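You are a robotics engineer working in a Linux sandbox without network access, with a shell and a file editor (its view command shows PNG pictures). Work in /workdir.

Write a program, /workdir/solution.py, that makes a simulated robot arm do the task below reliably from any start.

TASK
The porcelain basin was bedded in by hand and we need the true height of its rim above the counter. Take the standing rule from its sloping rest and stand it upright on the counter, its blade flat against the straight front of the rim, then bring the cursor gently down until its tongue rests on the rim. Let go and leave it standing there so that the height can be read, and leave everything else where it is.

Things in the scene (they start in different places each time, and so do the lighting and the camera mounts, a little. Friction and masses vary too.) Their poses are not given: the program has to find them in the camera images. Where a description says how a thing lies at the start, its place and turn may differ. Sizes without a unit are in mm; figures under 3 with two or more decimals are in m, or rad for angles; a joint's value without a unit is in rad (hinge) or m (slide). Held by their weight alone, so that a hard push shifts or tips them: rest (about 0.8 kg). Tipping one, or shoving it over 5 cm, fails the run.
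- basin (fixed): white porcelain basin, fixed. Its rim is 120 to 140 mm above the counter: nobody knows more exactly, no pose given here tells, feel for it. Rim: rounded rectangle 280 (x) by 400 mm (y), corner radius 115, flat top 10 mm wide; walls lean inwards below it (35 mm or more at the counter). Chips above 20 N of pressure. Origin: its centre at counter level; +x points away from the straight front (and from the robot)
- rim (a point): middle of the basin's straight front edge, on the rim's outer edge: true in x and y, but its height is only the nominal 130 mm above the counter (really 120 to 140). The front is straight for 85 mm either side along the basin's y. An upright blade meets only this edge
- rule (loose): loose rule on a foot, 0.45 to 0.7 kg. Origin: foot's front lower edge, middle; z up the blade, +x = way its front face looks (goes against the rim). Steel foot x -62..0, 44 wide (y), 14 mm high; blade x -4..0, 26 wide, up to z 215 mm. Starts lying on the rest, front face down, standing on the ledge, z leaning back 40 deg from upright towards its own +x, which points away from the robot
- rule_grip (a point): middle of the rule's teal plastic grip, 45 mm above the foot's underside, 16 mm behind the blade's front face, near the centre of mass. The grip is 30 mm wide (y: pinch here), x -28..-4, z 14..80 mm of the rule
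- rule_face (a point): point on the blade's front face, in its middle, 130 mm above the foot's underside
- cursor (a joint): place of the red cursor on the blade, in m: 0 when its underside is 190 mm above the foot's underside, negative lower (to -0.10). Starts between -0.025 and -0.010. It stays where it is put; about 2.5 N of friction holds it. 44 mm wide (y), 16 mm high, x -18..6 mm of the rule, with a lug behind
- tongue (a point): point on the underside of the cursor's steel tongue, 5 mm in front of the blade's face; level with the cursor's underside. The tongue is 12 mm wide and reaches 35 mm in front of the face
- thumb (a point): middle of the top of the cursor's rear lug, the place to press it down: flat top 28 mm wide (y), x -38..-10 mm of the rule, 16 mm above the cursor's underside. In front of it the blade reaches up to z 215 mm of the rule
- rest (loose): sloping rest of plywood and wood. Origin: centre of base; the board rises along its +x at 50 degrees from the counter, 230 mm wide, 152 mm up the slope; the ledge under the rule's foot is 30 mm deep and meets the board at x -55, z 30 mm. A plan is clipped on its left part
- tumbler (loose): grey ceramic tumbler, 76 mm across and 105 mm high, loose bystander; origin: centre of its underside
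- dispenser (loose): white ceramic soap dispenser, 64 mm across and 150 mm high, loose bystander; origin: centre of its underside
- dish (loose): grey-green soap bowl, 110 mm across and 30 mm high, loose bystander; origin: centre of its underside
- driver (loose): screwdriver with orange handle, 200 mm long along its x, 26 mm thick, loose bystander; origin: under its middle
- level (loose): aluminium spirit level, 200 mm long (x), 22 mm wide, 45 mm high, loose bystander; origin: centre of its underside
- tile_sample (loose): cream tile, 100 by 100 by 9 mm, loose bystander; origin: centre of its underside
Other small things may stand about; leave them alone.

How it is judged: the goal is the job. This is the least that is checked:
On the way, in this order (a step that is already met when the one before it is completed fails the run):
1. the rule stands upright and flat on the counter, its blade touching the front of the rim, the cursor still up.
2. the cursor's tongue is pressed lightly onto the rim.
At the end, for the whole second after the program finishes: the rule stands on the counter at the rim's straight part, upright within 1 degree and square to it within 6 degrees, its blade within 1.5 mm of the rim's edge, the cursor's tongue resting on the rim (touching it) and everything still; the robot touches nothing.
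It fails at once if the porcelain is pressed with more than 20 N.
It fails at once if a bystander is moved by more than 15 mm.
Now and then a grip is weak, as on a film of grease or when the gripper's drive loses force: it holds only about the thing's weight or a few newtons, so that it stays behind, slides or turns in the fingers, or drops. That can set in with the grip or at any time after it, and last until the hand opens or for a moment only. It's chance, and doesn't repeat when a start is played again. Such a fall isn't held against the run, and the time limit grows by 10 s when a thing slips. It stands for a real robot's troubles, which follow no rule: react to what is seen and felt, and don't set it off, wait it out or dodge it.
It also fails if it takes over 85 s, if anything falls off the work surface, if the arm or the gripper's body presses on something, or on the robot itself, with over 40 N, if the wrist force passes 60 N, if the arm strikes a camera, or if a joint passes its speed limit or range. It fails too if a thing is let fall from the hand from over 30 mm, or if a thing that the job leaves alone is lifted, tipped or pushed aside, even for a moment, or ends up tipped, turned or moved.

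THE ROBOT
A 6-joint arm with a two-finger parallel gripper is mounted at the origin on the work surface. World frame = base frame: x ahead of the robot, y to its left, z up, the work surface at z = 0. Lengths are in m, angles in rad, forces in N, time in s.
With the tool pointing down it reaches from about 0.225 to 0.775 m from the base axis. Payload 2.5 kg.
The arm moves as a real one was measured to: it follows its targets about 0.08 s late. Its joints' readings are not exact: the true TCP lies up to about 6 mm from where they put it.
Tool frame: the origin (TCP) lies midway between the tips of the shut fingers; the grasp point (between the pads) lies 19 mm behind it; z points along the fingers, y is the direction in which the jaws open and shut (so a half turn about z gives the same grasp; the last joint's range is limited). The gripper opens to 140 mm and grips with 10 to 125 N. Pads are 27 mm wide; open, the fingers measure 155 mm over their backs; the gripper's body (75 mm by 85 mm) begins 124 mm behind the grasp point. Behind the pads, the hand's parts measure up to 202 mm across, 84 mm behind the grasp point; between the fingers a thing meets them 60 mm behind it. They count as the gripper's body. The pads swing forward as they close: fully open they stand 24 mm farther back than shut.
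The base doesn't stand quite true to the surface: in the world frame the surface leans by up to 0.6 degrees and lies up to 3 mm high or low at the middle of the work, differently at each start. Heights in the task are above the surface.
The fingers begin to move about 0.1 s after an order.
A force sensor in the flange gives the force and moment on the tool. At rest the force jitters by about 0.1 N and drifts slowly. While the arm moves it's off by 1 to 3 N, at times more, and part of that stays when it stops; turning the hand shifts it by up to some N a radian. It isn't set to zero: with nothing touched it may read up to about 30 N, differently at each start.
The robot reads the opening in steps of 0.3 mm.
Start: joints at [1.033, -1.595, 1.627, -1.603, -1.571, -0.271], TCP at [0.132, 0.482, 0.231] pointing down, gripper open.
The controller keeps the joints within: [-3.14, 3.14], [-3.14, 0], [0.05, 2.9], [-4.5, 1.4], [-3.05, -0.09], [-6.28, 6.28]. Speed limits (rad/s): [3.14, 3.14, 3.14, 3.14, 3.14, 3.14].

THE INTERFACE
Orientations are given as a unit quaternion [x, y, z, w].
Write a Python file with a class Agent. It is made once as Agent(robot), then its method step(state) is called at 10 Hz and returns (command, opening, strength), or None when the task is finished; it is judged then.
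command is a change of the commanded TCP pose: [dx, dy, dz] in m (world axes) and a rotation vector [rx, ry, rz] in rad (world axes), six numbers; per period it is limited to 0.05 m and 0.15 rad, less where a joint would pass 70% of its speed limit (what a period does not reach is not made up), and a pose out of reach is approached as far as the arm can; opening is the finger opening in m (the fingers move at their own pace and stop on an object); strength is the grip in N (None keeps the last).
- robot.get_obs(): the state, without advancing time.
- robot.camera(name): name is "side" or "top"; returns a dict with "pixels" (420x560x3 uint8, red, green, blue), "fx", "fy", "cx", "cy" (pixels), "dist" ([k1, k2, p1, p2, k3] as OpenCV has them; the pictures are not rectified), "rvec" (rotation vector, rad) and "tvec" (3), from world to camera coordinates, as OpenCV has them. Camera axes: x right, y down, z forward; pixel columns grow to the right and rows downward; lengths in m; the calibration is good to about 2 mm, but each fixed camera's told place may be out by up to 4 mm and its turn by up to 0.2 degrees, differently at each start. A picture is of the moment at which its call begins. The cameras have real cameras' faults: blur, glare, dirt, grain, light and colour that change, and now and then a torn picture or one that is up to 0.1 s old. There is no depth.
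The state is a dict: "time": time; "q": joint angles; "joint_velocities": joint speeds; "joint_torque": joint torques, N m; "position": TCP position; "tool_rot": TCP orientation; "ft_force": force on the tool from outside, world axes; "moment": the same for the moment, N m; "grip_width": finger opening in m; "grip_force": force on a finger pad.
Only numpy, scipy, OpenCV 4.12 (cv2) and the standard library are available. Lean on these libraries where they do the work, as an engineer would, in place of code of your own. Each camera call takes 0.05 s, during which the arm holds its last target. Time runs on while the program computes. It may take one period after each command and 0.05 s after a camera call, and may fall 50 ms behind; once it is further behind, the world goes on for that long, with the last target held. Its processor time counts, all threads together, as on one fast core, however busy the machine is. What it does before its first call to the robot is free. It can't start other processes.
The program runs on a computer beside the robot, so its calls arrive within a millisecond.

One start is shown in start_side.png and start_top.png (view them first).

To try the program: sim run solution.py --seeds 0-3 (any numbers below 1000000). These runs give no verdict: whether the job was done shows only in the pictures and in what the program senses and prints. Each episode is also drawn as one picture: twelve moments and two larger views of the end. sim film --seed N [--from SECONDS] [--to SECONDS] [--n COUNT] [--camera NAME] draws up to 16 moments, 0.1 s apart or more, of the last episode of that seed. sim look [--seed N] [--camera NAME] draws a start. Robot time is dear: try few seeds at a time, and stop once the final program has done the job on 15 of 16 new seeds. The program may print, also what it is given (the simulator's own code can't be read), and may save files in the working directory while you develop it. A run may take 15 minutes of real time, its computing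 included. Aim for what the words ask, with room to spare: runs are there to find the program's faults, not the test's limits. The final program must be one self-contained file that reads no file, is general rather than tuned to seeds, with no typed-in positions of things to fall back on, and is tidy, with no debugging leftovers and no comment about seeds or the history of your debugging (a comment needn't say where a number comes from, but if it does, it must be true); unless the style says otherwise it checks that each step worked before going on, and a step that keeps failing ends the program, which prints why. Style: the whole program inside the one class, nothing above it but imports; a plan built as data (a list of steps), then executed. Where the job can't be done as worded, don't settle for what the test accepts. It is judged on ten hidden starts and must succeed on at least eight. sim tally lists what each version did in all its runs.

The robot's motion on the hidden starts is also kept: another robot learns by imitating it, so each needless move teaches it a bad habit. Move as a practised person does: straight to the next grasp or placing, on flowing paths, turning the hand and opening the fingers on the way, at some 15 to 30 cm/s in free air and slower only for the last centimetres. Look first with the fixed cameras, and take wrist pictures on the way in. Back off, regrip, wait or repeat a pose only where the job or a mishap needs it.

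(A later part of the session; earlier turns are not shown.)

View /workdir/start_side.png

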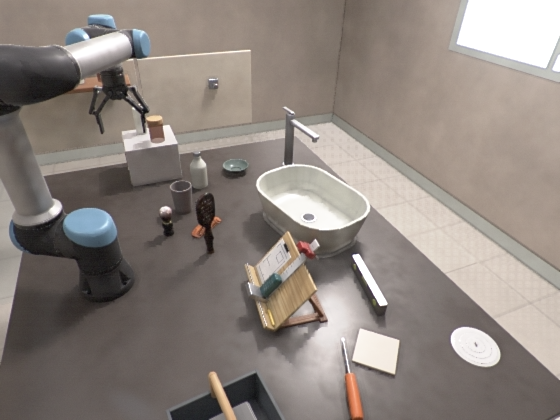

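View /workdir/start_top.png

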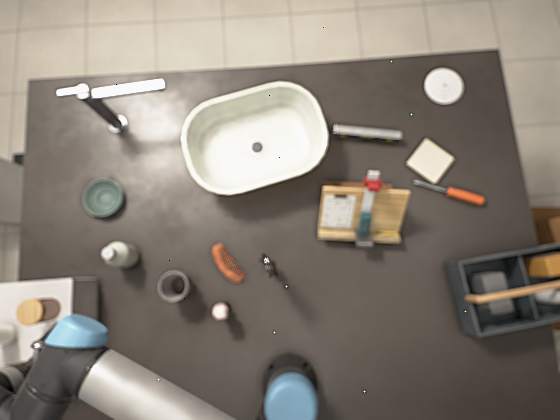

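```bash
cd /workdir; cat > proto_body.py <<'E'

class Agent(V):
    def __init__(self, robot):
        cv2.setNumThreads(1)
        self.robot = robot; self.log=[]; self.phase=''
        self.opening=0.14; self.strength=60
        self.run=self.main()
    def step(self, st):
        self.st=st
        if not hasattr(self,'p'):
            self.p=st['position'].copy(); self.R=Rot.from_quat(st['tool_rot'])
        self.log.append(dict(st,phase=self.phase,cmd=self.p.copy(),op=self.opening,stg=self.strength))
        tgt=next(self.run,None)
        if tgt is None:
            pickle.dump((self.log,self.info),open('/workdir/logs/%d.pkl'%len(os.listdir('/workdir/logs')),'wb')); return None
        p,R=tgt
        c=np.r_[p-self.p,(R*self.R.inv()).as_rotvec()]
        self.p,self.R=p,R
        return c,self.opening,self.strength
    def wait(self,n):
        for _ in range(n): yield self.p,self.R
    def glide(self,pts,R=None,turn=(0,1),speed=0.28,end=0.0,acc=0.5,hook=None):
        pts=np.vstack([self.p]+list(pts)); k=min(3,len(pts)-1)
        knots=np.r_[[0]*k,np.linspace(0,1,len(pts)-k+1),[1]*k]
        path=BSpline(knots,pts,k)(np.linspace(0,1,200))
        s=np.r_[0,np.cumsum(np.linalg.norm(np.diff(path,axis=0),axis=1))]
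        v=np.minimum(speed,np.minimum(np.sqrt(2*acc*s+1e-5),np.sqrt(2*acc*0.6*(s[-1]-s)+end**2+1e-5)))
        t=np.r_[0,np.cumsum(np.diff(s)*2/(v[1:]+v[:-1]))]
        R0=self.R; rv=np.zeros(3) if R is None else (R*R0.inv()).as_rotvec()
        n=int(np.ceil(t[-1]/0.1))
        for i in range(1,n+1):
            si=np.interp(t[-1]*i/n,t,s); u=np.clip((si/s[-1]-turn[0])/(turn[1]-turn[0]),0,1)
            if hook: hook(si/s[-1])
            yield np.array([np.interp(si,s,c) for c in path.T]),Rot.from_rotvec(rv*u*u*(3-2*u))*R0
    def feel(self,d,speed,dist,thr,skip=3):
        F=[]
        for i in range(int(dist/speed/0.1)):
            yield self.p+d*speed*0.1,self.R
            f=-self.st['ft_force']@d; F.append(f)
            if i>=skip and f-np.median(F[skip-1:-1][-8:])>thr: return True
        return False
    def tool(self,R,deg):
        a=np.radians(deg);s,c=np.sin(a),np.cos(a)
        return Rot.from_matrix(R@np.array([[s,0,c],[0,-1,0],[c,0,-s]]))
    def look(self):
        sh={n:[] for n in('top','side')}
        for _ in range(3):
            for n in sh: sh[n].append(self.robot.camera(n))
        self.info.setdefault('shots',[]).append((self.phase,sh,self.st))
        vs=[self.view(sh[n]) for n in sh]
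        for v in vs: v['edge']=v['log']-0.6*v['log'].mean(2,keepdims=True)
        return vs
    def main(self):
        self.info={}
        up=np.array([0,0,1.])
        vs=self.look(); b,_=self.find_basin(vs)
        R,t,_=self.find_on_rest(vs); R,t,cur=self.fit_rule(vs,R,t,-0.018,np.array([.003,.003,1,1,1,.002]))
        W=lambda x,z:t+R@np.array([x,0,z])
        self.phase='reach'; self.opening=0.06
        pre=W(-0.026,0.054)
        hi=W(-0.085,0.15)
        mid=(self.p+hi)/2; mid[:2]*=0.52/np.linalg.norm(mid[:2]); mid[2]=0.31
        yield from self.glide([self.p+(0.05,-0.06,0.07),mid,np.r_[hi[:2],0.32],W(-0.06,0.10),W(-0.04,0.058),pre],self.tool(R,60),(0.03,0.8),end=0.015)
        self.phase='board'
        ok=yield from self.feel(R[:,0],0.012,0.03,2.0)
        touch=self.st['position'].copy()
        print('board',ok,R.T@(touch-t)*1000)
        yield from self.wait(2)
        self.phase='close'
        yield touch-0.005*R[:,0],self.R
        self.opening=0.0
        yield from self.wait(10)
        print('width',self.st['grip_width'],self.st['grip_force'])
        hand=np.array([-0.0147-0.003,0,0.054])
        B=Rot.from_euler('z',b[2]).as_matrix(); rim=np.r_[b[:2],0]-0.14*B[:,0]
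        S=lambda x,z:rim+B@np.array([x,0,z])+B@hand
        self.phase='carry'
        p=self.p
        yield from self.glide([p+0.07*up,np.r_[p[:2],0.25],np.r_[(p+S(-.05,0))[:2]/2,0.26],S(-0.04,0.2),S(-0.02,0.1),S(-0.014,0.014)],self.tool(B,60),(0.08,0.65),end=0.015)
        self.phase='hover'
        yield from self.wait(3)
        self.look()
        self.phase='down'
        ok=yield from self.feel(-up,0.010,0.035,3.0)
        print('counter',ok,B.T@(self.st['position']-S(0,0))*1000)
        zc=self.st['position'][2]
        yield from self.wait(3)
        self.phase='ease'; self.strength=10
        yield from self.wait(5)
        self.phase='seat'
        for _ in range(4): yield self.p-0.0004*up,self.R
        yield from self.wait(3)
        self.phase='firm'; self.strength=60
        yield from self.wait(4)
        self.phase='unload'
        for _ in range(6): yield self.p+0.0003*up,self.R
        yield from self.wait(2)
        self.phase='rim'
        ok=yield from self.feel(B[:,0],0.008,0.035,2.5)
        print('rim',ok,B.T@(self.st['position']-S(0,0))*1000)
        yield from self.wait(3)
        self.phase='release'; self.opening=0.05
        yield from self.wait(6)
        o=self.p-B@hand; o[2]=zc-hand[2]
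        T=lambda x,z:o+B@np.array([x,0,z])
        self.phase='round'
        def hook(u):
            if u>0.3: self.opening=0
        yield from self.glide([T(-0.05,0.11),T(-0.07,0.16),T(-0.07,0.225),T(-0.025,0.228),T(-0.02,0.216)],self.tool(B,45),(0.15,0.8),speed=0.18,hook=hook)
        yield from self.wait(2)
        self.look()
        self.phase='press'
        ok=yield from self.feel(-up,0.015,0.09,1.5)
        print('thumb',ok,(self.st['position']-o)[2]*1000-9.5-16,190+cur*1000)
        while self.p[2]-o[2]>0.145+0.0255: yield self.p-0.003*up,self.R
        self.phase='press2'
        ok=yield from self.feel(-up,0.008,0.04,2.5)
        print('rim h',ok,(self.st['position']-o)[2]*1000-9.5-16,b[3]*1000)
        yield from self.wait(4)
        self.phase='leave'
        yield from self.glide([self.p+0.015*up,self.p+0.05*up-0.06*B[:,0]],speed=0.15)
        yield from self.wait(2)
        self.look()
E
(echo "import pickle,os"; echo "from scipy.interpolate import BSpline"; cat vis.py proto_body.py) > proto.py; mkdir -p logs; sim run proto.py --seeds 0; ls pics
cat > dump.py <<'E'
import pickle,sys,numpy as np
np.set_printoptions(precision=2,suppress=True,linewidth=200)
log,info=pickle.load(open(f'logs/{sys.argv[1]}.pkl','rb'))
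a,b=(float(x) for x in sys.argv[2:4]) if len(sys.argv)>2 else (0,99)
f0,m0=log[0]['ft_force'],log[0]['moment']
for s in log:
    if a<=s['time']<=b: print('%5.2f %-8s'%(s['time'],s['phase'][:8]),(s['position']*1000).round(1),((s['cmd']-s['position'])*1000).round(1),'F',(s['ft_force']-f0).round(1),'M',s['moment']-m0,'w %.1f g %.0f'%(s['grip_width']*1000,s['grip_force']))
E
python3 dump.py 0
```

```text
seed 0: ran (27.45 s, 0.15 s of it while the program computed)
  peaks (forces smoothed over 0.04 s; joint_speed as a share of its limit): {'wrist_N': 25.64, 'joint_speed': 0.28}
  printed:
    board True [-1.16089535e+01 -3.19458377e-02  5.39123046e+01]
    width 0.027521999999999998 60.13977500436109
    counter True [-14.10961159   0.07770353   4.57953168]
    rim True [ 1.50730567 -0.14812403  4.534328  ]
    thumb True 179.7203337518015 176.54468501780758
    rim h True 126.35291147792401 121.9272717787015
seed 0 drawn, picture: /workdir/pics/film_17_0.png
1 run
film_17_0.png
m_side0.png
m_side1.png
m_top0.png
m_top1.png
z.png
z2.png
 0.00          [131.8 482.3 231.2] [0. 0. 0.] F [0. 0. 0.] M [0. 0. 0.] w 140.1 g 0
 0.55 reach    [132.4 481.5 231.9] [ 1.4 -1.6  1.9] F [-0.5  0.3 -1. ] M [ 0.03  0.03 -0.  ] w 140.1 g 0
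 0.65 reach    [134.7 478.8 234.9] [ 2.5 -2.8  3.1] F [-0.5  1.3 -0.3] M [0.05 0.02 0.  ] w 117.6 g 0
 0.75 reach    [139.1 473.9 239.9] [ 4.9 -5.4  5.3] F [-1.8  0.3 -0.4] M [ 0.07  0.05 -0.01] w 92.6 g 0
 0.85 reach    [146.8 465.6 247.4] [ 7.5 -8.   6.6] F [-0.  -0.4 -0.4] M [ 0.06  0.03 -0.  ] w 67.6 g 0
 0.95 reach    [158.2 454.  256.3] [ 10.4 -10.7   7.1] F [-1.5 -0.2 -1.1] M [0.07 0.06 0.  ] w 60.0 g 0
 1.05 reach    [173.4 438.8 265.7] [ 13.1 -13.3   7. ] F [-0.6  0.9 -0.4] M [ 0.05  0.03 -0.  ] w 60.0 g 0
 1.15 reach    [191.4 421.1 274.6] [ 13.9 -14.2   5.8] F [ 0.4  0.4 -0.3] M [ 0.02  0.   -0.  ] w 60.0 g 0
 1.25 reach    [210.4 402.3 281.9] [ 14.1 -14.5   4.6] F [-0.6  0.1  0.3] M [-0.01 -0.01  0.01] w 60.0 g 0
 1.35 reach    [229.5 383.1 287.8] [ 14.1 -14.8   3.8] F [-0.7  1.3 -2.2] M [ 0.   -0.02 -0.  ] w 60.0 g 0
 1.45 reach    [248.6 363.6 292.6] [ 14.  -15.1   3. ] F [ 0.  -1.2 -0.7] M [ 0.01 -0.05 -0.  ] w 60.0 g 0
 1.55 reach    [267.4 343.7 296.4] [ 13.8 -15.4   2.4] F [ 0.3  1.4 -0.2] M [ 0.02 -0.07 -0.02] w 60.0 g 0
 1.65 reach    [285.9 323.3 299.5] [ 13.5 -15.8   2. ] F [1.5 1.6 0.2] M [ 0.01 -0.12 -0.02] w 60.0 g 0
 1.75 reach    [304.1 302.5 302. ] [ 13.1 -16.2   1.6] F [ 0.7  1.4 -1.3] M [ 0.01 -0.1  -0.02] w 60.0 g 0
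 1.85 reach    [321.6 281.1 304. ] [ 12.6 -16.6   1.2] F [ 2.6 -0.6 -1.1] M [-0.03 -0.15 -0.01] w 60.0 g 0
 1.95 reach    [338.5 259.2 305.5] [ 12. -17.   1.] F [ 3.6  0.1 -1.5] M [-0.02 -0.17 -0.02] w 60.0 g 0
 2.05 reach    [354.5 236.6 306.8] [ 11.4 -17.5   0.8] F [ 4.  -0.5 -0.2] M [-0.05 -0.2  -0.02] w 60.0 g 0
 2.15 reach    [369.6 213.4 307.8] [ 10.5 -18.1   0.6] F [ 1.3  0.5 -1.1] M [-0.04 -0.19 -0.02] w 60.0 g 0
 2.25 reach    [383.4 189.4 308.6] [  9.5 -18.6   0.5] F [ 3.1 -1.1  0.7] M [-0.09 -0.23 -0.01] w 60.0 g 0
 2.35 reach    [395.8 164.6 309.4] [  8.2 -19.2   0.5] F [ 3.2 -1.5 -1.6] M [-0.12 -0.27 -0.02] w 60.0 g 0
 2.45 reach    [406.5 139.  310. ] [  6.9 -19.7   0.5] F [ 2.9 -0.3 -1.2] M [-0.12 -0.28 -0.01] w 60.0 g 0
 2.55 reach    [415.5 112.8 310.7] [  5.6 -20.1   0.5] F [ 3.6 -2.  -0.9] M [-0.15 -0.32 -0.02] w 60.0 g 0
 2.65 reach    [422.7  86.  311.3] [  4.3 -20.5   0.4] F [ 4.  -2.4 -1.1] M [-0.18 -0.31 -0.  ] w 60.0 g 0
 2.75 reach    [428.2  58.9 311.7] [  3.1 -20.7   0.3] F [ 4.7 -1.4 -2.3] M [-0.22 -0.33 -0.  ] w 60.0 g 0
 2.85 reach    [432.2  31.4 311.9] [  1.9 -20.8   0.1] F [ 4.6 -4.5 -0.1] M [-0.24 -0.34 -0.  ] w 60.0 g 0
 2.95 reach    [434.6   3.8 312. ] [  0.8 -20.9  -0.2] F [ 4.8 -3.1  0. ] M [-0.25 -0.34  0.  ] w 60.0 g 0
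 3.05 reach    [435.8 -23.9 311.6] [ -0.2 -20.9  -0.4] F [ 4.6 -5.3 -0.2] M [-0.3  -0.39 -0.01] w 60.0 g 0
 3.15 reach    [435.6 -51.6 310.9] [ -1.1 -20.9  -0.8] F [ 4.8 -3.4 -1.8] M [-0.29 -0.36  0.  ] w 60.0 g 0
 3.25 reach    [434.2 -79.3 309.7] [ -1.9 -20.8  -1.2] F [ 4.5 -4.7 -0.4] M [-0.32 -0.36  0.01] w 60.0 g 0
 3.35 reach    [ 431.8 -106.8  307.8] [ -2.7 -20.7  -1.8] F [ 3.8 -6.5 -0.7] M [-0.36 -0.35  0.02] w 60.0 g 0
 3.45 reach    [ 428.4 -134.2  305. ] [ -3.3 -20.5  -2.6] F [ 3.7 -4.6  0.6] M [-0.34 -0.35  0.02] w 60.0 g 0
 3.55 reach    [ 424.2 -161.3  301.1] [ -3.9 -20.2  -3.6] F [ 4.7 -5.9 -2.4] M [-0.37 -0.34  0.02] w 60.0 g 0
 3.65 reach    [ 419.3 -188.   295.6] [ -4.3 -19.8  -5.3] F [ 3.3 -4.7 -1.7] M [-0.36 -0.34  0.03] w 60.0 g 0
 3.75 reach    [ 414.  -213.9  287.6] [ -4.5 -18.8  -7.8] F [ 4.3 -5.1 -1.6] M [-0.4  -0.34  0.03] w 60.0 g 0
 3.85 reach    [ 408.5 -238.2  275.8] [ -4.5 -16.8 -11.4] F [ 5.2 -5.9  0.1] M [-0.43 -0.31  0.03] w 60.0 g 0
 3.95 reach    [ 403.2 -259.3  259. ] [ -4.1 -13.2 -15.4] F [ 4.2 -5.1 -1. ] M [-0.46 -0.32  0.04] w 60.0 g 0
 4.05 reach    [ 398.4 -275.   237.2] [ -3.5  -8.2 -18.7] F [ 4.4 -5.8 -0.5] M [-0.47 -0.32  0.04] w 60.0 g 0
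 4.15 reach    [ 394.3 -284.1  212. ] [ -2.8  -3.3 -19.4] F [ 4.4 -6.6 -1.4] M [-0.45 -0.32  0.04] w 60.0 g 0
 4.25 reach    [ 391.  -287.6  186.8] [ -2.2  -0.6 -17.7] F [ 4.8 -6.7 -0.3] M [-0.44 -0.36  0.02] w 60.0 g 0
 4.35 reach    [ 388.2 -288.1  164.2] [ -2.1   0.2 -15.5] F [ 4.3 -6.8 -2.7] M [-0.44 -0.34  0.03] w 60.0 g 0
 4.45 reach    [ 385.6 -287.9  144.5] [ -1.9   0.2 -13.3] F [ 4.8 -5.  -2.3] M [-0.42 -0.34  0.03] w 60.0 g 0
 4.55 reach    [ 383.3 -287.6  127.7] [ -1.4   0.1 -11.1] F [ 4.9 -4.3 -2.2] M [-0.4  -0.33  0.02] w 60.0 g 0
 4.65 reach    [ 381.7 -287.5  113.7] [-0.6 -0.  -9. ] F [ 4.6 -5.6 -1.8] M [-0.41 -0.32  0.02] w 60.0 g 0
 4.75 reach    [ 381.4 -287.4  102.7] [ 0.5 -0.2 -6.7] F [ 3.8 -6.5 -1.1] M [-0.4  -0.33  0.02] w 60.0 g 0
 4.85 reach    [ 382.4 -287.5   94.7] [ 1.3 -0.2 -4.4] F [ 4.1 -6.3 -1.7] M [-0.41 -0.32  0.02] w 60.0 g 0
 4.95 reach    [ 384.  -287.7   89.9] [ 1.2 -0.2 -2.2] F [ 4.2 -5.1 -1.8] M [-0.4  -0.34  0.02] w 60.0 g 0
 5.05 board    [ 385.3 -287.8   87.6] [ 0.8 -0.1 -0.7] F [ 4.  -5.6 -1. ] M [-0.4  -0.34  0.02] w 60.0 g 0
 5.15 board    [ 386.3 -287.9   86.7] [ 0.7 -0.1 -0.6] F [ 3.  -5.8 -1.3] M [-0.41 -0.32  0.03] w 60.0 g 0
 5.25 board    [ 387.2 -288.    86. ] [ 0.7 -0.1 -0.6] F [ 3.5 -6.5 -0.7] M [-0.41 -0.31  0.03] w 60.0 g 0
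 5.35 board    [ 388.1 -288.1   85.2] [ 0.7 -0.1 -0.6] F [ 3.9 -5.  -0.7] M [-0.39 -0.32  0.03] w 60.0 g 0
 5.45 board    [ 389.1 -288.2   84.4] [ 0.7 -0.1 -0.6] F [ 3.7 -5.7 -0.7] M [-0.41 -0.32  0.03] w 60.0 g 0
 5.55 board    [ 390.  -288.3   83.7] [ 0.7 -0.1 -0.6] F [ 4.  -5.4 -0.6] M [-0.39 -0.33  0.02] w 60.0 g 0
 5.65 board    [ 390.9 -288.4   82.9] [ 0.7 -0.1 -0.6] F [ 3.3 -5.3 -0.9] M [-0.4  -0.31  0.03] w 60.0 g 0
 5.75 board    [ 391.8 -288.5   82.1] [ 0.7 -0.1 -0.6] F [ 4.3 -5.7 -0.9] M [-0.4  -0.33  0.02] w 60.0 g 0
 5.85 board    [ 392.7 -288.5   81.3] [ 0.7 -0.1 -0.6] F [ 4.1 -5.  -1.4] M [-0.37 -0.33  0.02] w 60.0 g 0
 5.95 board    [ 393.6 -288.6   80.6] [ 0.7 -0.1 -0.6] F [ 4.6 -5.7 -1.2] M [-0.41 -0.33  0.02] w 60.0 g 0
 6.05 board    [ 394.6 -288.7   79.8] [ 0.7 -0.1 -0.6] F [ 3.7 -5.2 -1.1] M [-0.39 -0.32  0.02] w 60.0 g 0
 6.15 board    [ 395.5 -288.8   79. ] [ 0.7 -0.1 -0.6] F [ 4.1 -4.9 -1.3] M [-0.39 -0.33  0.03] w 60.0 g 0
 6.25 board    [ 396.1 -288.9   78.3] [ 1.  -0.1 -0.7] F [-1.4 -3.9  7.3] M [0.46 1.86 0.15] w 60.0 g 5
 6.35 board    [ 396.4 -289.    78.2] [ 0.6  0.1 -0.5] F [-2.6 -2.7 12.3] M [0.91 2.62 0.19] w 60.0 g 7
 6.45 board    [ 396.6 -289.    78.2] [ 0.5  0.1 -0.5] F [-2.8 -2.9 11.8] M [0.87 2.64 0.18] w 60.0 g 7
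 6.55 close    [ 395.4 -288.9   79.1] [-3.1  0.3  2.4] F [ 3.9 -5.9 -2. ] M [-0.4  -0.42  0.02] w 60.0 g 0
 6.65 close    [ 392.7 -288.6   81.4] [-0.4  0.1  0.2] F [ 4.1 -5.3 -1.2] M [-0.39 -0.28  0.02] w 60.0 g 0
 6.75 close    [ 392.3 -289.1   81.8] [-0.   0.5 -0.2] F [  1.6 -17.5   5.1] M [-3.45  0.66  0.64] w 37.8 g 3
 6.85 close    [ 392.5 -289.2   82.3] [-0.2  0.6 -0.8] F [ 2.4 -5.7  8.9] M [-0.65  0.71  0.38] w 27.5 g 60
 6.95 close    [ 392.5 -289.2   82.4] [-0.2  0.6 -0.8] F [ 2.1 -5.6  8.8] M [-0.7   0.71  0.37] w 27.5 g 60
 7.05 close    [ 392.4 -289.2   82.3] [-0.2  0.6 -0.8] F [ 2.3 -5.8  8.7] M [-0.7   0.71  0.37] w 27.5 g 60
 7.15 close    [ 392.4 -289.2   82.4] [-0.2  0.7 -0.8] F [ 2.1 -5.7  8.4] M [-0.7   0.71  0.37] w 27.5 g 60
 7.25 close    [ 392.5 -289.2   82.3] [-0.2  0.6 -0.8] F [ 2.1 -5.7  8.5] M [-0.7   0.7   0.38] w 27.5 g 60
 7.35 close    [ 392.4 -289.2   82.3] [-0.2  0.6 -0.8] F [ 2.4 -5.4  8.8] M [-0.7   0.71  0.36] w 27.5 g 60
 7.45 close    [ 392.4 -289.2   82.3] [-0.2  0.7 -0.8] F [ 2.4 -5.8  8.7] M [-0.71  0.7   0.37] w 27.5 g 60
 7.55 close    [ 392.4 -289.2   82.3] [-0.2  0.6 -0.8] F [ 2.2 -5.6  8.8] M [-0.71  0.71  0.37] w 27.5 g 60
 7.65 carry    [ 392.3 -288.7   82.8] [-0.1  0.1  2.1] F [ 4.1 -5.1 -7.9] M [-0.38 -0.8   0.02] w 27.5 g 59
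 7.75 carry    [ 392.  -288.1   86.4] [ 0.3 -0.4  5.5] F [ 3.9 -5.1 -7.7] M [-0.44 -0.71  0.01] w 27.5 g 59
 7.85 carry    [ 392.  -288.1   94.7] [ 0.3 -0.4  9.4] F [ 5.  -5.2 -7.6] M [-0.44 -0.71  0.01] w 27.5 g 59
 7.95 carry    [ 392.1 -288.   108.1] [ 0.3 -0.3 13.1] F [ 3.2 -4.9 -7.2] M [-0.43 -0.68  0.02] w 27.5 g 59
 8.05 carry    [ 392.3 -287.8  126.2] [ 0.4  0.2 16.7] F [ 3.8 -4.7 -8.9] M [-0.45 -0.71  0.02] w 27.5 g 59
 8.15 carry    [ 392.9 -286.7  149.1] [ 0.7  1.5 20.1] F [ 3.1 -6.8 -8.2] M [-0.5  -0.71  0.03] w 27.5 g 59
 8.25 carry    [ 394.5 -283.4  175.2] [ 1.6  4.2 20.6] F [ 4.7 -7.  -7.1] M [-0.56 -0.57  0.05] w 27.5 g 59
 8.35 carry    [ 397.6 -275.8  201. ] [ 3.4  9.  18.6] F [ 3.  -8.  -5.8] M [-0.64 -0.37  0.06] w 27.5 g 59
 8.45 carry    [ 403.5 -261.5  222.8] [ 5.6 14.6 13.5] F [ 2.6 -6.3 -4.6] M [-0.65 -0.1   0.07] w 27.5 g 59
 8.55 carry    [ 411.7 -241.   238. ] [ 6.9 17.6  8.2] F [ 4.4 -6.4 -5.2] M [-0.56  0.18  0.08] w 27.5 g 59
 8.65 carry    [ 421.3 -217.1  247. ] [ 7.5 18.6  4.9] F [ 4.1 -8.2 -6.2] M [-0.52  0.47  0.1 ] w 27.5 g 59
 8.75 carry    [ 431.4 -192.2  252. ] [ 7.8 18.9  2.9] F [ 6.  -4.2 -4.1] M [-0.53  0.81  0.12] w 27.5 g 59
 8.85 carry    [ 441.8 -167.1  254.7] [ 8.  18.9  1.8] F [ 2.6 -3.9 -5.6] M [-0.58  1.16  0.15] w 27.5 g 59
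 8.95 carry    [ 452.4 -141.9  256.1] [ 8.1 19.   1.1] F [ 1.4 -6.3 -4.8] M [-0.69  1.49  0.16] w 27.5 g 59
 9.05 carry    [ 463.1 -116.7  256.7] [ 8.2 19.   0.8] F [ 2.  -5.6 -3.3] M [-0.75  1.82  0.19] w 27.5 g 59
 9.15 carry    [473.9 -91.7 256.6] [ 8.4 19.   0.4] F [ 4.3 -3.8 -2.6] M [-0.8   2.05  0.21] w 27.5 g 59
 9.25 carry    [485.  -66.8 255.8] [ 8.5 19.1 -0.4] F [ 3.6 -4.5 -2.9] M [-0.9   2.24  0.2 ] w 27.5 g 59
 9.35 carry    [496.2 -42.  253.7] [ 8.8 19.  -1.6] F [ 4.1 -4.4 -3.7] M [-0.97  2.38  0.2 ] w 27.5 g 59
 9.45 carry    [507.6 -17.6 249.8] [ 9.1 18.5 -3.6] F [ 3.5 -4.2 -1.5] M [-0.96  2.41  0.21] w 27.5 g 59
 9.55 carry    [519.4   6.  242.7] [ 9.  17.3 -7.1] F [ 3.6 -3.6 -2.9] M [-0.9   2.35  0.24] w 27.5 g 59
 9.65 carry    [531.1  27.2 230.5] [  8.4  14.2 -12.1] F [ 4.6 -5.  -1.2] M [-0.84  2.28  0.26] w 27.5 g 59
 9.75 carry    [541.5  43.7 211.9] [  6.7   9.3 -16.6] F [ 3.6 -4.2 -1.8] M [-0.78  2.26  0.29] w 27.5 g 59
 9.85 carry    [549.5  54.1 188.5] [  4.8   4.8 -17.6] F [ 3.8 -3.  -1.6] M [-0.78  2.31  0.29] w 27.5 g 59
 9.95 carry    [554.8  59.6 164.5] [  3.4   2.3 -16.2] F [ 3.2 -2.8 -3.7] M [-0.86  2.4   0.25] w 27.5 g 59
10.05 carry    [558.4  62.2 142.6] [  2.5   1.1 -14.2] F [ 3.5 -1.6 -3.3] M [-0.87  2.42  0.26] w 27.5 g 59
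10.15 carry    [560.8  63.6 123.4] [  1.9   0.6 -12.1] F [ 3.9 -2.3 -3.7] M [-0.9   2.42  0.24] w 27.5 g 59
10.25 carry    [562.5  64.3 106.9] [  1.6   0.3 -10. ] F [ 2.1 -3.2 -3. ] M [-0.92  2.44  0.23] w 27.5 g 59
10.35 carry    [563.7  64.7  93.3] [ 1.3  0.2 -7.8] F [ 3.2 -4.8 -3.6] M [-0.93  2.46  0.23] w 27.5 g 59
10.45 carry    [564.5  65.   82.5] [ 1.2  0.  -5.7] F [ 3.2 -2.4 -3.8] M [-0.9   2.46  0.25] w 27.5 g 59
10.55 carry    [565.1  65.2  74.8] [ 1.  -0.  -3.2] F [ 3.7 -3.6 -2.6] M [-0.92  2.46  0.24] w 27.5 g 59
10.65 carry    [565.5  65.2  69.9] [ 0.8 -0.  -1.9] F [ 4.2 -4.3 -2.3] M [-0.93  2.4   0.22] w 27.5 g 59
10.75 hover    [565.6  65.3  67.3] [ 0.7 -0.1  0.7] F [ 2.9 -3.6 -2.8] M [-0.92  2.47  0.24] w 27.5 g 59
10.85 hover    [565.7  65.3  67.1] [ 0.6 -0.1  0.9] F [ 3.1 -3.4 -2.2] M [-0.9   2.4   0.24] w 27.5 g 59
10.95 hover    [565.7  65.3  67.2] [ 0.6 -0.1  0.8] F [ 3.2 -3.3 -2.2] M [-0.89  2.41  0.24] w 27.5 g 59
11.35 down     [565.8  65.3  67. ] [ 0.5 -0.   0. ] F [ 2.8 -3.2 -2.4] M [-0.89  2.4   0.25] w 27.5 g 59
11.45 down     [565.8  65.3  66. ] [ 0.6 -0.1  0. ] F [ 3.3 -3.5 -3.1] M [-0.91  2.41  0.24] w 27.5 g 59
11.55 down     [565.8  65.3  65. ] [ 0.6 -0.1  0. ] F [ 3.6 -3.1 -2.7] M [-0.9   2.41  0.24] w 27.5 g 59
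11.65 down     [565.8  65.3  64. ] [ 0.6 -0.1  0. ] F [ 3.5 -3.3 -2.1] M [-0.91  2.4   0.24] w 27.5 g 59
11.75 down     [565.7  65.3  63. ] [ 0.6 -0.1  0. ] F [ 3.9 -4.2 -2.6] M [-0.92  2.4   0.23] w 27.5 g 59
11.85 down     [565.8  65.3  62. ] [ 0.6 -0.1  0. ] F [ 3.7 -4.  -2.8] M [-0.92  2.4   0.22] w 27.5 g 59
11.95 down     [565.8  65.3  61. ] [ 0.6 -0.1  0. ] F [ 4.8 -3.7 -3.2] M [-0.92  2.38  0.23] w 27.5 g 59
12.05 down     [565.8  65.3  60. ] [ 0.6 -0.1  0. ] F [ 3.5 -3.7 -3.4] M [-0.93  2.41  0.23] w 27.5 g 59
12.15 down     [565.8  65.3  59. ] [ 0.6 -0.1  0. ] F [ 4.3 -3.8 -2.9] M [-0.91  2.39  0.22] w 27.5 g 59
12.25 down     [566.2  65.3  58.6] [ 0.1 -0.  -0.6] F [ 1.4 -2.7  5.7] M [-0.59  1.64  0.35] w 27.5 g 60
12.35 down     [566.6  65.3  58.5] [-0.3 -0.  -0.5] F [ 0.4 -2.6  8.9] M [-0.44  1.37  0.39] w 27.5 g 60
12.45 down     [566.7  65.2  58.5] [-0.3  0.  -0.5] F [ 0.2 -2.7  8.8] M [-0.45  1.4   0.39] w 27.5 g 60
12.55 down     [566.6  65.3  58.5] [-0.3 -0.  -0.5] F [ 0.4 -2.7  8.7] M [-0.46  1.41  0.4 ] w 27.5 g 60
12.65 ease     [566.6  65.3  58.5] [-0.3 -0.1 -0.5] F [ 1.2 -2.4  8.2] M [-0.41  1.29  0.4 ] w 27.5 g 60
12.75 ease     [566.6  65.3  58.5] [-0.3 -0.1 -0.5] F [ 0.9 -2.5  8.2] M [-0.4   1.29  0.41] w 27.5 g 60
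12.85 ease     [566.6  65.3  58.5] [-0.3 -0.1 -0.5] F [ 1.  -2.5  8.1] M [-0.41  1.29  0.41] w 27.5 g 60
12.95 ease     [566.6  65.3  58.5] [-0.3 -0.1 -0.5] F [ 0.9 -2.4  8. ] M [-0.4   1.29  0.41] w 27.5 g 60
13.05 ease     [566.7  65.3  58.5] [-0.3 -0.1 -0.5] F [ 1.1 -2.5  8.1] M [-0.41  1.3   0.41] w 27.5 g 60
13.15 seat     [566.7  65.3  58.5] [-0.4 -0.1 -0.9] F [ 0.4 -2.7 10. ] M [-0.35  1.26  0.42] w 27.5 g 60
13.25 seat     [566.9  65.3  58.4] [-0.6 -0.1 -1.2] F [-0.7 -2.8 13. ] M [-0.25  1.    0.46] w 27.5 g 60
13.35 seat     [567.2  65.3  58.4] [-0.8 -0.  -1.6] F [-1.6 -3.  16.2] M [-0.14  0.76  0.5 ] w 27.5 g 61
13.45 seat     [567.4  65.2  58.3] [-1.1 -0.  -1.9] F [-2.9 -2.3 19.2] M [-0.01  0.52  0.54] w 27.5 g 61
13.55 seat     [567.5  65.3  58.2] [-1.2 -0.  -1.8] F [-3.  -2.3 20.1] M [0.04 0.4  0.56] w 27.5 g 61
13.65 seat     [567.5  65.3  58.2] [-1.2 -0.  -1.8] F [-2.9 -2.3 20. ] M [0.03 0.42 0.56] w 27.5 g 61
13.75 seat     [567.5  65.2  58.2] [-1.2 -0.  -1.8] F [-3.1 -2.5 20. ] M [0.03 0.42 0.56] w 27.5 g 61
13.85 firm     [567.5  65.2  58.2] [-1.2 -0.  -1.8] F [-2.9 -2.4 19.9] M [0.03 0.43 0.56] w 27.5 g 61
13.95 firm     [567.5  65.3  58.2] [-1.2 -0.  -1.8] F [-3.  -2.3 20. ] M [0.03 0.43 0.56] w 27.5 g 61
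14.05 firm     [567.5  65.3  58.2] [-1.2 -0.  -1.8] F [-3.1 -2.3 20. ] M [0.03 0.42 0.56] w 27.5 g 61
14.15 firm     [567.5  65.3  58.2] [-1.2 -0.  -1.8] F [-3.  -2.3 20. ] M [0.03 0.42 0.56] w 27.5 g 61
14.25 unload   [567.5  65.3  58.3] [-1.2 -0.  -1.6] F [-0.9 -2.3 17.5] M [-0.06  0.23  0.5 ] w 27.5 g 61
14.35 unload   [567.4  65.2  58.3] [-1.1 -0.  -1.3] F [ 4.6 -2.3 11.5] M [-0.23 -0.39  0.33] w 27.5 g 60
14.45 unload   [567.3  65.2  58.4] [-0.9  0.  -1.1] F [ 5.2 -2.9  9. ] M [-0.42 -0.22  0.3 ] w 27.5 g 60
14.55 unload   [567.1  65.2  58.4] [-0.8  0.  -0.8] F [ 4.9 -3.3  7.4] M [-0.59  0.11  0.25] w 27.5 g 60
14.65 unload   [566.9  65.2  58.4] [-0.6  0.1 -0.5] F [ 4.9 -3.8  5.3] M [-0.73  0.44  0.2 ] w 27.5 g 60
14.75 unload   [566.7  65.2  58.5] [-0.4  0.1 -0.3] F [ 4.5 -4.   3.7] M [-0.84  0.78  0.17] w 27.5 g 59
14.85 unload   [566.6  65.1  58.5] [-0.3  0.1 -0.3] F [ 4.7 -4.1  3.4] M [-0.87  0.88  0.16] w 27.5 g 59
14.95 unload   [566.6  65.1  58.5] [-0.3  0.1 -0.3] F [ 4.7 -4.   3.2] M [-0.87  0.86  0.16] w 27.5 g 59
15.05 rim      [566.8  65.2  58.5] [ 0.3  0.2 -0.3] F [ 1.1 -4.8  7. ] M [-0.89  1.47  0.17] w 27.5 g 60
15.15 rim      [567.5  65.4  58.6] [ 0.4  0.3 -0.4] F [ 0.1 -4.3  6.5] M [-0.85  1.53  0.21] w 27.5 g 60
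15.25 rim      [568.3  65.6  58.5] [ 0.4  0.2 -0.3] F [ 1.1 -4.2  6.8] M [-0.82  1.53  0.22] w 27.5 g 60
15.35 rim      [569.   65.8  58.5] [ 0.4  0.2 -0.3] F [ 1.2 -4.7  6.3] M [-0.81  1.52  0.22] w 27.5 g 60
15.45 rim      [569.8  66.   58.5] [ 0.4  0.2 -0.3] F [ 1.2 -4.   6.4] M [-0.81  1.53  0.23] w 27.5 g 60
15.55 rim      [570.6  66.2  58.5] [ 0.4  0.2 -0.3] F [ 0.7 -5.   5.9] M [-0.82  1.54  0.22] w 27.5 g 60
15.65 rim      [571.4  66.4  58.5] [ 0.4  0.2 -0.3] F [ 2.  -4.6  6. ] M [-0.81  1.51  0.22] w 27.5 g 60
15.75 rim      [572.2  66.6  58.6] [ 0.4  0.2 -0.4] F [ 2.1 -4.1  6.2] M [-0.79  1.51  0.22] w 27.5 g 60
15.85 rim      [572.9  66.8  58.6] [ 0.4  0.2 -0.4] F [ 0.8 -3.9  6.4] M [-0.79  1.54  0.24] w 27.5 g 60
15.95 rim      [573.7  67.   58.6] [ 0.4  0.3 -0.4] F [ 1.  -3.2  6.3] M [-0.78  1.53  0.24] w 27.5 g 60
16.05 rim      [574.5  67.2  58.6] [ 0.4  0.2 -0.4] F [ 0.8 -3.9  6.4] M [-0.79  1.53  0.24] w 27.5 g 60
16.15 rim      [575.3  67.4  58.6] [ 0.4  0.2 -0.4] F [ 0.9 -3.8  6. ] M [-0.79  1.53  0.24] w 27.5 g 60
16.25 rim      [576.   67.6  58.6] [ 0.4  0.2 -0.4] F [ 1.  -4.2  6.8] M [-0.79  1.51  0.23] w 27.5 g 60
16.35 rim      [576.8  67.8  58.6] [ 0.4  0.2 -0.4] F [ 0.3 -4.3  7. ] M [-0.8   1.54  0.24] w 27.5 g 60
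16.45 rim      [577.6  68.   58.5] [ 0.4  0.2 -0.3] F [ 0.8 -4.1  6.3] M [-0.8   1.51  0.23] w 27.5 g 60
16.55 rim      [578.3  68.2  58.5] [ 0.4  0.2 -0.3] F [ 1.2 -3.5  6.4] M [-0.78  1.51  0.23] w 27.5 g 60
16.65 rim      [579.1  68.4  58.6] [ 0.3  0.2 -0.4] F [ 0.9 -3.6  6.3] M [-0.79  1.53  0.24] w 27.5 g 60
16.75 rim      [579.9  68.6  58.6] [ 0.4  0.2 -0.4] F [ 0.5 -3.5  6.2] M [-0.79  1.53  0.24] w 27.5 g 60
16.85 rim      [580.7  68.8  58.6] [ 0.4  0.2 -0.4] F [ 1.1 -3.8  6.5] M [-0.79  1.51  0.23] w 27.5 g 60
16.95 rim      [581.4  69.   58.5] [ 0.4  0.3 -0.3] F [-6.8 -6.  11.5] M [-0.97  2.83  0.38] w 27.5 g 61
17.05 rim      [581.6  69.   58.5] [ 0.2  0.2 -0.3] F [-17.1  -7.4  18.9] M [-1.14  4.59  0.59] w 27.5 g 62
17.15 rim      [581.7  69.   58.5] [ 0.2  0.2 -0.3] F [-16.9  -7.3  18.1] M [-1.11  4.52  0.59] w 27.5 g 62
17.25 rim      [581.7  69.   58.5] [ 0.2  0.2 -0.3] F [-16.8  -6.8  18. ] M [-1.07  4.49  0.61] w 27.5 g 62
17.35 release  [581.7  69.   58.5] [ 0.2  0.2 -0.3] F [-16.3  -7.   17.9] M [-1.08  4.49  0.61] w 27.5 g 62
17.45 release  [581.8  69.3  58.3] [-0.  -0.  -0.1] F [ 3.1 -4.6  2.6] M [-0.73  1.52  0.21] w 48.6 g 0
17.55 release  [581.8  69.3  58.2] [-0. -0. -0.] F [ 3.3 -4.7  2.1] M [-0.73  1.54  0.21] w 50.0 g 0
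17.65 release  [581.8  69.3  58.2] [-0. -0. -0.] F [ 3.1 -5.   2. ] M [-0.73  1.54  0.22] w 50.0 g 0
17.75 release  [581.8  69.2  58.2] [-0. -0. -0.] F [ 3.1 -4.8  2. ] M [-0.73  1.55  0.22] w 50.0 g 0
17.85 release  [581.8  69.3  58.2] [-0. -0. -0.] F [ 3.  -4.7  1.7] M [-0.72  1.55  0.22] w 50.0 g 0
17.95 round    [581.3  69.1  58.9] [-0.8 -0.2  1.8] F [ 3.5 -3.6  2.8] M [-0.7   1.52  0.22] w 50.0 g 0
18.05 round    [579.2  68.6  62.4] [-2.4 -0.7  4.9] F [ 3.8 -3.3  2.4] M [-0.67  1.52  0.23] w 50.0 g 0
18.15 round    [575.1  67.6  70. ] [-4.1 -1.1  8.1] F [ 3.1 -3.7  1.2] M [-0.7   1.52  0.23] w 50.0 g 0
18.25 round    [568.8  65.9  81.9] [-5.7 -1.5 11.1] F [ 2.9 -4.5  1. ] M [-0.7   1.51  0.23] w 50.0 g 0
18.35 round    [561.4  63.9  97.2] [-6.  -1.5 11.7] F [ 4.3 -3.4  3.3] M [-0.69  1.5   0.23] w 50.0 g 0
18.45 round    [553.9  61.9 113.3] [-5.7 -1.4 11.8] F [ 3.1 -3.3  2.8] M [-0.71  1.56  0.23] w 50.0 g 0
18.55 round    [546.8  60.1 129.4] [-5.  -1.2 12.1] F [ 2.1 -3.4  3.4] M [-0.75  1.7   0.26] w 27.5 g 0
18.65 round    [540.9  58.5 146.1] [-3.9 -0.9 12.6] F [ 2.5 -3.   1.9] M [-0.79  1.82  0.26] w 2.8 g 0
18.75 round    [536.4  57.4 163. ] [-2.5 -0.6 13. ] F [ 3.2 -4.5  3.9] M [-0.85  1.96  0.27] w 0.0 g 0
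18.85 round    [533.8  56.7 180.5] [-0.8 -0.2 13.3] F [ 2.4 -3.2  2.5] M [-0.89  2.07  0.27] w 0.0 g 0
18.95 round    [534.3  56.8 198. ] [ 2.4  0.7 13.1] F [ 2.5 -3.4  2.4] M [-0.93  2.19  0.28] w 0.0 g 0
19.05 round    [539.6  58.1 213.8] [7.1 2.  9.7] F [ 1.9 -4.6  3.5] M [-0.93  2.2   0.29] w 0.0 g 0
19.15 round    [550.   60.7 224.6] [8.8 2.6 3.8] F [ 1.8 -5.1  4.6] M [-0.91  2.11  0.29] w 0.0 g 0
19.25 round    [561.2  63.7 228.5] [7.7 2.2 0. ] F [ 1.6 -3.9  4.4] M [-0.89  2.08  0.3 ] w 0.0 g 0
19.35 round    [570.4  66.2 227.7] [ 5.3  1.4 -2.1] F [ 2.4 -4.6  2.5] M [-0.9   2.12  0.31] w 0.0 g 0
19.45 round    [576.2  67.8 224.7] [ 2.6  0.6 -2.5] F [ 2.7 -3.2  4.3] M [-0.88  2.09  0.3 ] w 0.0 g 0
19.55 round    [578.8  68.5 221.8] [ 0.8  0.1 -1.2] F [ 3.2 -3.4  3.8] M [-0.87  2.12  0.31] w 0.0 g 0
19.65 round    [579.5  68.7 220.6] [ 0.1 -0.  -0. ] F [ 2.9 -3.1  4.6] M [-0.87  2.13  0.32] w 0.0 g 0
19.75 round    [579.6  68.7 220.6] [ 0.  -0.1  0. ] F [ 2.7 -3.4  4.6] M [-0.87  2.12  0.31] w 0.0 g 0
20.15 press    [579.6  68.7 220.2] [-0.  -0.  -1.1] F [ 3.  -3.8  5. ] M [-0.87  2.11  0.31] w 0.0 g 0
20.25 press    [579.6  68.7 218.8] [-0.  -0.  -1.2] F [ 2.5 -3.9  3.9] M [-0.89  2.15  0.3 ] w 0.0 g 0
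20.35 press    [579.6  68.7 217.2] [-0.  -0.  -1.1] F [ 2.5 -4.3  4.1] M [-0.91  2.14  0.3 ] w 0.0 g 0
20.45 press    [579.6  68.7 215.7] [-0.  -0.  -1.2] F [ 3.1 -3.9  3.8] M [-0.91  2.14  0.29] w 0.0 g 0
20.55 press    [579.6  68.7 214.2] [-0.  -0.  -1.2] F [ 3.3 -4.2  3.8] M [-0.9   2.12  0.29] w 0.0 g 0
20.65 press    [579.6  68.7 212.7] [-0.  -0.  -1.1] F [ 3.5 -3.9  3.7] M [-0.9   2.14  0.29] w 0.0 g 0
20.75 press    [579.6  68.7 211.2] [-0.  -0.  -1.2] F [ 2.6 -3.7  4.5] M [-0.88  2.13  0.31] w 0.0 g 0
20.85 press    [579.6  68.7 209.8] [-0.  -0.  -1.2] F [ 2.1 -4.3  7. ] M [-0.79  1.8   0.31] w -0.0 g 1
20.95 press    [579.7  68.7 208. ] [-0.1 -0.  -2.5] F [ 1.4 -3.8  6.4] M [-0.77  1.93  0.36] w -0.0 g 1
21.05 press    [579.7  68.7 205.2] [-0.1 -0.1 -2.6] F [ 1.2 -4.1  6.3] M [-0.79  1.91  0.35] w -0.0 g 1
21.15 press    [579.7  68.7 202.1] [-0.1 -0.  -2.6] F [ 2.3 -3.6  6.7] M [-0.76  1.88  0.35] w -0.0 g 1
21.25 press    [579.7  68.7 199.2] [-0.1 -0.  -2.6] F [ 2.5 -3.8  6.9] M [-0.75  1.86  0.37] w -0.0 g 1
21.35 press    [579.7  68.7 196.1] [-0.1 -0.  -2.6] F [ 1.9 -3.9  7.1] M [-0.73  1.85  0.37] w -0.0 g 1
21.45 press    [579.7  68.7 193.2] [-0.1 -0.1 -2.6] F [ 1.7 -3.1  5.9] M [-0.72  1.88  0.4 ] w -0.0 g 1
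21.55 press    [579.7  68.7 190.2] [-0.1 -0.1 -2.6] F [ 1.6 -3.   6.1] M [-0.72  1.85  0.38] w -0.0 g 1
21.65 press    [579.7  68.7 187.1] [-0.1 -0.1 -2.6] F [ 2.  -2.8  6.1] M [-0.72  1.84  0.39] w -0.0 g 1
21.75 press    [579.7  68.7 184.2] [-0.1 -0.  -2.6] F [ 2.5 -1.9  6.3] M [-0.68  1.81  0.41] w -0.0 g 1
21.85 press    [579.7  68.8 181.2] [-0.1 -0.1 -2.6] F [ 3.  -3.5  7.3] M [-0.68  1.81  0.4 ] w -0.0 g 1
21.95 press    [579.7  68.8 178.2] [-0.1 -0.1 -2.6] F [ 2.  -3.1  6.3] M [-0.69  1.82  0.42] w -0.0 g 1
22.05 press    [579.7  68.7 175.2] [-0.1 -0.1 -2.6] F [ 1.8 -3.3  6.9] M [-0.66  1.79  0.43] w -0.0 g 1
22.15 press2   [579.7  68.8 172.9] [-0.1 -0.1 -1.1] F [ 2.5 -3.3  5.6] M [-0.68  1.75  0.4 ] w -0.0 g 1
22.25 press2   [579.7  68.8 171.9] [-0.1 -0.1 -0.9] F [ 1.9 -3.4  5.9] M [-0.67  1.79  0.43] w -0.0 g 1
22.35 press2   [579.7  68.8 171.1] [-0.1 -0.1 -0.9] F [ 2.4 -2.7  6. ] M [-0.66  1.79  0.42] w -0.0 g 1
22.45 press2   [579.7  68.7 170.3] [-0.1 -0.1 -0.9] F [ 2.7 -2.8  6.4] M [-0.65  1.77  0.42] w -0.0 g 1
22.55 press2   [579.7  68.8 169.5] [-0.1 -0.1 -0.9] F [ 2.5 -3.4  5.6] M [-0.66  1.78  0.42] w -0.0 g 1
22.65 press2   [579.7  68.8 168.7] [-0.1 -0.1 -0.9] F [ 2.3 -3.7  6. ] M [-0.67  1.78  0.42] w -0.0 g 1
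22.75 press2   [579.7  68.8 167.9] [-0.1 -0.1 -0.9] F [ 2.8 -3.2  5.7] M [-0.67  1.79  0.42] w -0.0 g 1
22.85 press2   [579.7  68.8 167.1] [-0.1 -0.1 -0.9] F [ 2.8 -2.7  6.1] M [-0.64  1.77  0.44] w -0.0 g 1
22.95 press2   [579.7  68.8 166.3] [-0.1 -0.1 -0.9] F [ 2.4 -3.   6.3] M [-0.65  1.76  0.44] w -0.0 g 1
23.05 press2   [579.7  68.8 165.5] [-0.1 -0.1 -0.9] F [ 2.  -4.1  6.9] M [-0.66  1.77  0.42] w -0.0 g 1
23.15 press2   [579.7  68.7 164.7] [-0.1 -0.1 -1. ] F [ 2.6 -3.5  5.9] M [-0.66  1.77  0.43] w -0.0 g 1
23.25 press2   [579.7  68.8 163.9] [-0.1 -0.1 -0.9] F [ 2.1 -3.2  6.4] M [-0.64  1.77  0.44] w -0.0 g 1
23.35 press2   [579.7  68.8 163.1] [-0.1 -0.1 -0.9] F [ 2.6 -2.9  6.1] M [-0.64  1.77  0.45] w -0.0 g 1
23.45 press2   [579.7  68.8 162.3] [-0.1 -0.1 -0.9] F [ 2.1 -3.   6.3] M [-0.63  1.77  0.45] w -0.0 g 1
23.55 press2   [579.7  68.8 161.5] [-0.1 -0.1 -0.9] F [ 2.8 -3.1  6.5] M [-0.63  1.75  0.44] w -0.0 g 1
23.65 press2   [579.7  68.8 160.7] [-0.1 -0.1 -0.9] F [ 2.1 -4.2  6.1] M [-0.65  1.76  0.43] w -0.0 g 1
23.75 press2   [579.7  68.8 159.9] [-0.1 -0.1 -0.9] F [ 1.9 -3.4  6.1] M [-0.64  1.76  0.44] w -0.0 g 1
23.85 press2   [579.7  68.8 159.1] [-0.1 -0.1 -0.9] F [ 2.8 -3.3  5.9] M [-0.64  1.75  0.44] w -0.0 g 1
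23.95 press2   [579.7  68.8 158.3] [-0.1 -0.1 -0.9] F [ 2.9 -3.1  5.6] M [-0.62  1.77  0.46] w -0.0 g 1
24.05 press2   [579.7  68.8 157.5] [-0.1 -0.1 -0.9] F [ 2.8 -3.   5. ] M [-0.64  1.75  0.45] w -0.0 g 1
24.15 press2   [579.8  68.8 156.8] [-0.2 -0.1 -1. ] F [ 2.3 -3.2  7.7] M [-0.53  1.54  0.48] w -0.0 g 2
24.25 press2   [579.9  68.8 156.4] [-0.4 -0.1 -1.5] F [-1.4 -4.  13.3] M [-0.41  1.37  0.55] w -0.0 g 5
24.35 press2   [580.1  68.7 156.3] [-0.5 -0.  -1.3] F [-4.3 -4.9 16.1] M [-0.35  1.39  0.6 ] w -0.0 g 6
24.45 press2   [580.1  68.7 156.3] [-0.5 -0.1 -1.3] F [-4.4 -5.1 16.1] M [-0.34  1.44  0.61] w -0.0 g 6
24.55 press2   [580.1  68.7 156.3] [-0.5 -0.  -1.3] F [-4.3 -5.  15.9] M [-0.35  1.44  0.63] w -0.0 g 6
24.65 press2   [580.1  68.7 156.3] [-0.5 -0.  -1.4] F [-4.7 -4.9 16.2] M [-0.35  1.43  0.61] w -0.0 g 6
24.75 leave    [579.8  68.6 156.7] [-0.6 -0.1  0.7] F [ 1.9 -3.8  7.4] M [-0.6   1.43  0.4 ] w -0.0 g 2
24.85 leave    [578.3  68.4 159. ] [-1.9 -0.5  4.2] F [ 3.3 -4.2  2.9] M [-0.92  2.18  0.29] w 0.0 g 0
24.95 leave    [574.3  67.3 165.1] [-4.9 -1.3  6. ] F [ 3.3 -3.6  3. ] M [-0.9   2.14  0.3 ] w 0.0 g 0
25.05 leave    [566.6  65.3 173.2] [-7.4 -1.9  6.6] F [ 3.2 -3.5  3.3] M [-0.89  2.12  0.31] w 0.0 g 0
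25.15 leave    [556.5  62.6 181.7] [-8. -2.  6.] F [ 2.6 -4.3  3.7] M [-0.89  2.13  0.31] w 0.0 g 0
25.25 leave    [546.3  59.9 189.2] [-7.2 -1.8  4.7] F [ 4.1 -5.7  4.5] M [-0.9   2.13  0.29] w 0.0 g 0
25.35 leave    [537.5  57.7 195.2] [-5.8 -1.5  3.5] F [ 1.8 -4.   3.8] M [-0.9   2.15  0.3 ] w 0.0 g 0
25.45 leave    [530.5  55.8 199.7] [-4.3 -1.   2.5] F [ 2.6 -3.7  3.4] M [-0.9   2.16  0.31] w 0.0 g 0
25.55 leave    [525.6  54.6 202.7] [-2.7 -0.7  1.5] F [ 2.9 -4.5  3.7] M [-0.91  2.15  0.3 ] w 0.0 g 0
25.65 leave    [522.7  53.9 204.5] [-1.2 -0.3  0.5] F [ 3.  -3.8  3.8] M [-0.9   2.14  0.3 ] w 0.0 g 0
25.75 leave    [521.6  53.6 205. ] [-0.1  0.  -0. ] F [ 2.6 -3.8  4.8] M [-0.89  2.14  0.31] w 0.0 g 0
25.85 leave    [521.5  53.6 205.1] [-0.   0.  -0.1] F [ 2.8 -3.8  4.5] M [-0.89  2.13  0.31] w 0.0 g 0
```

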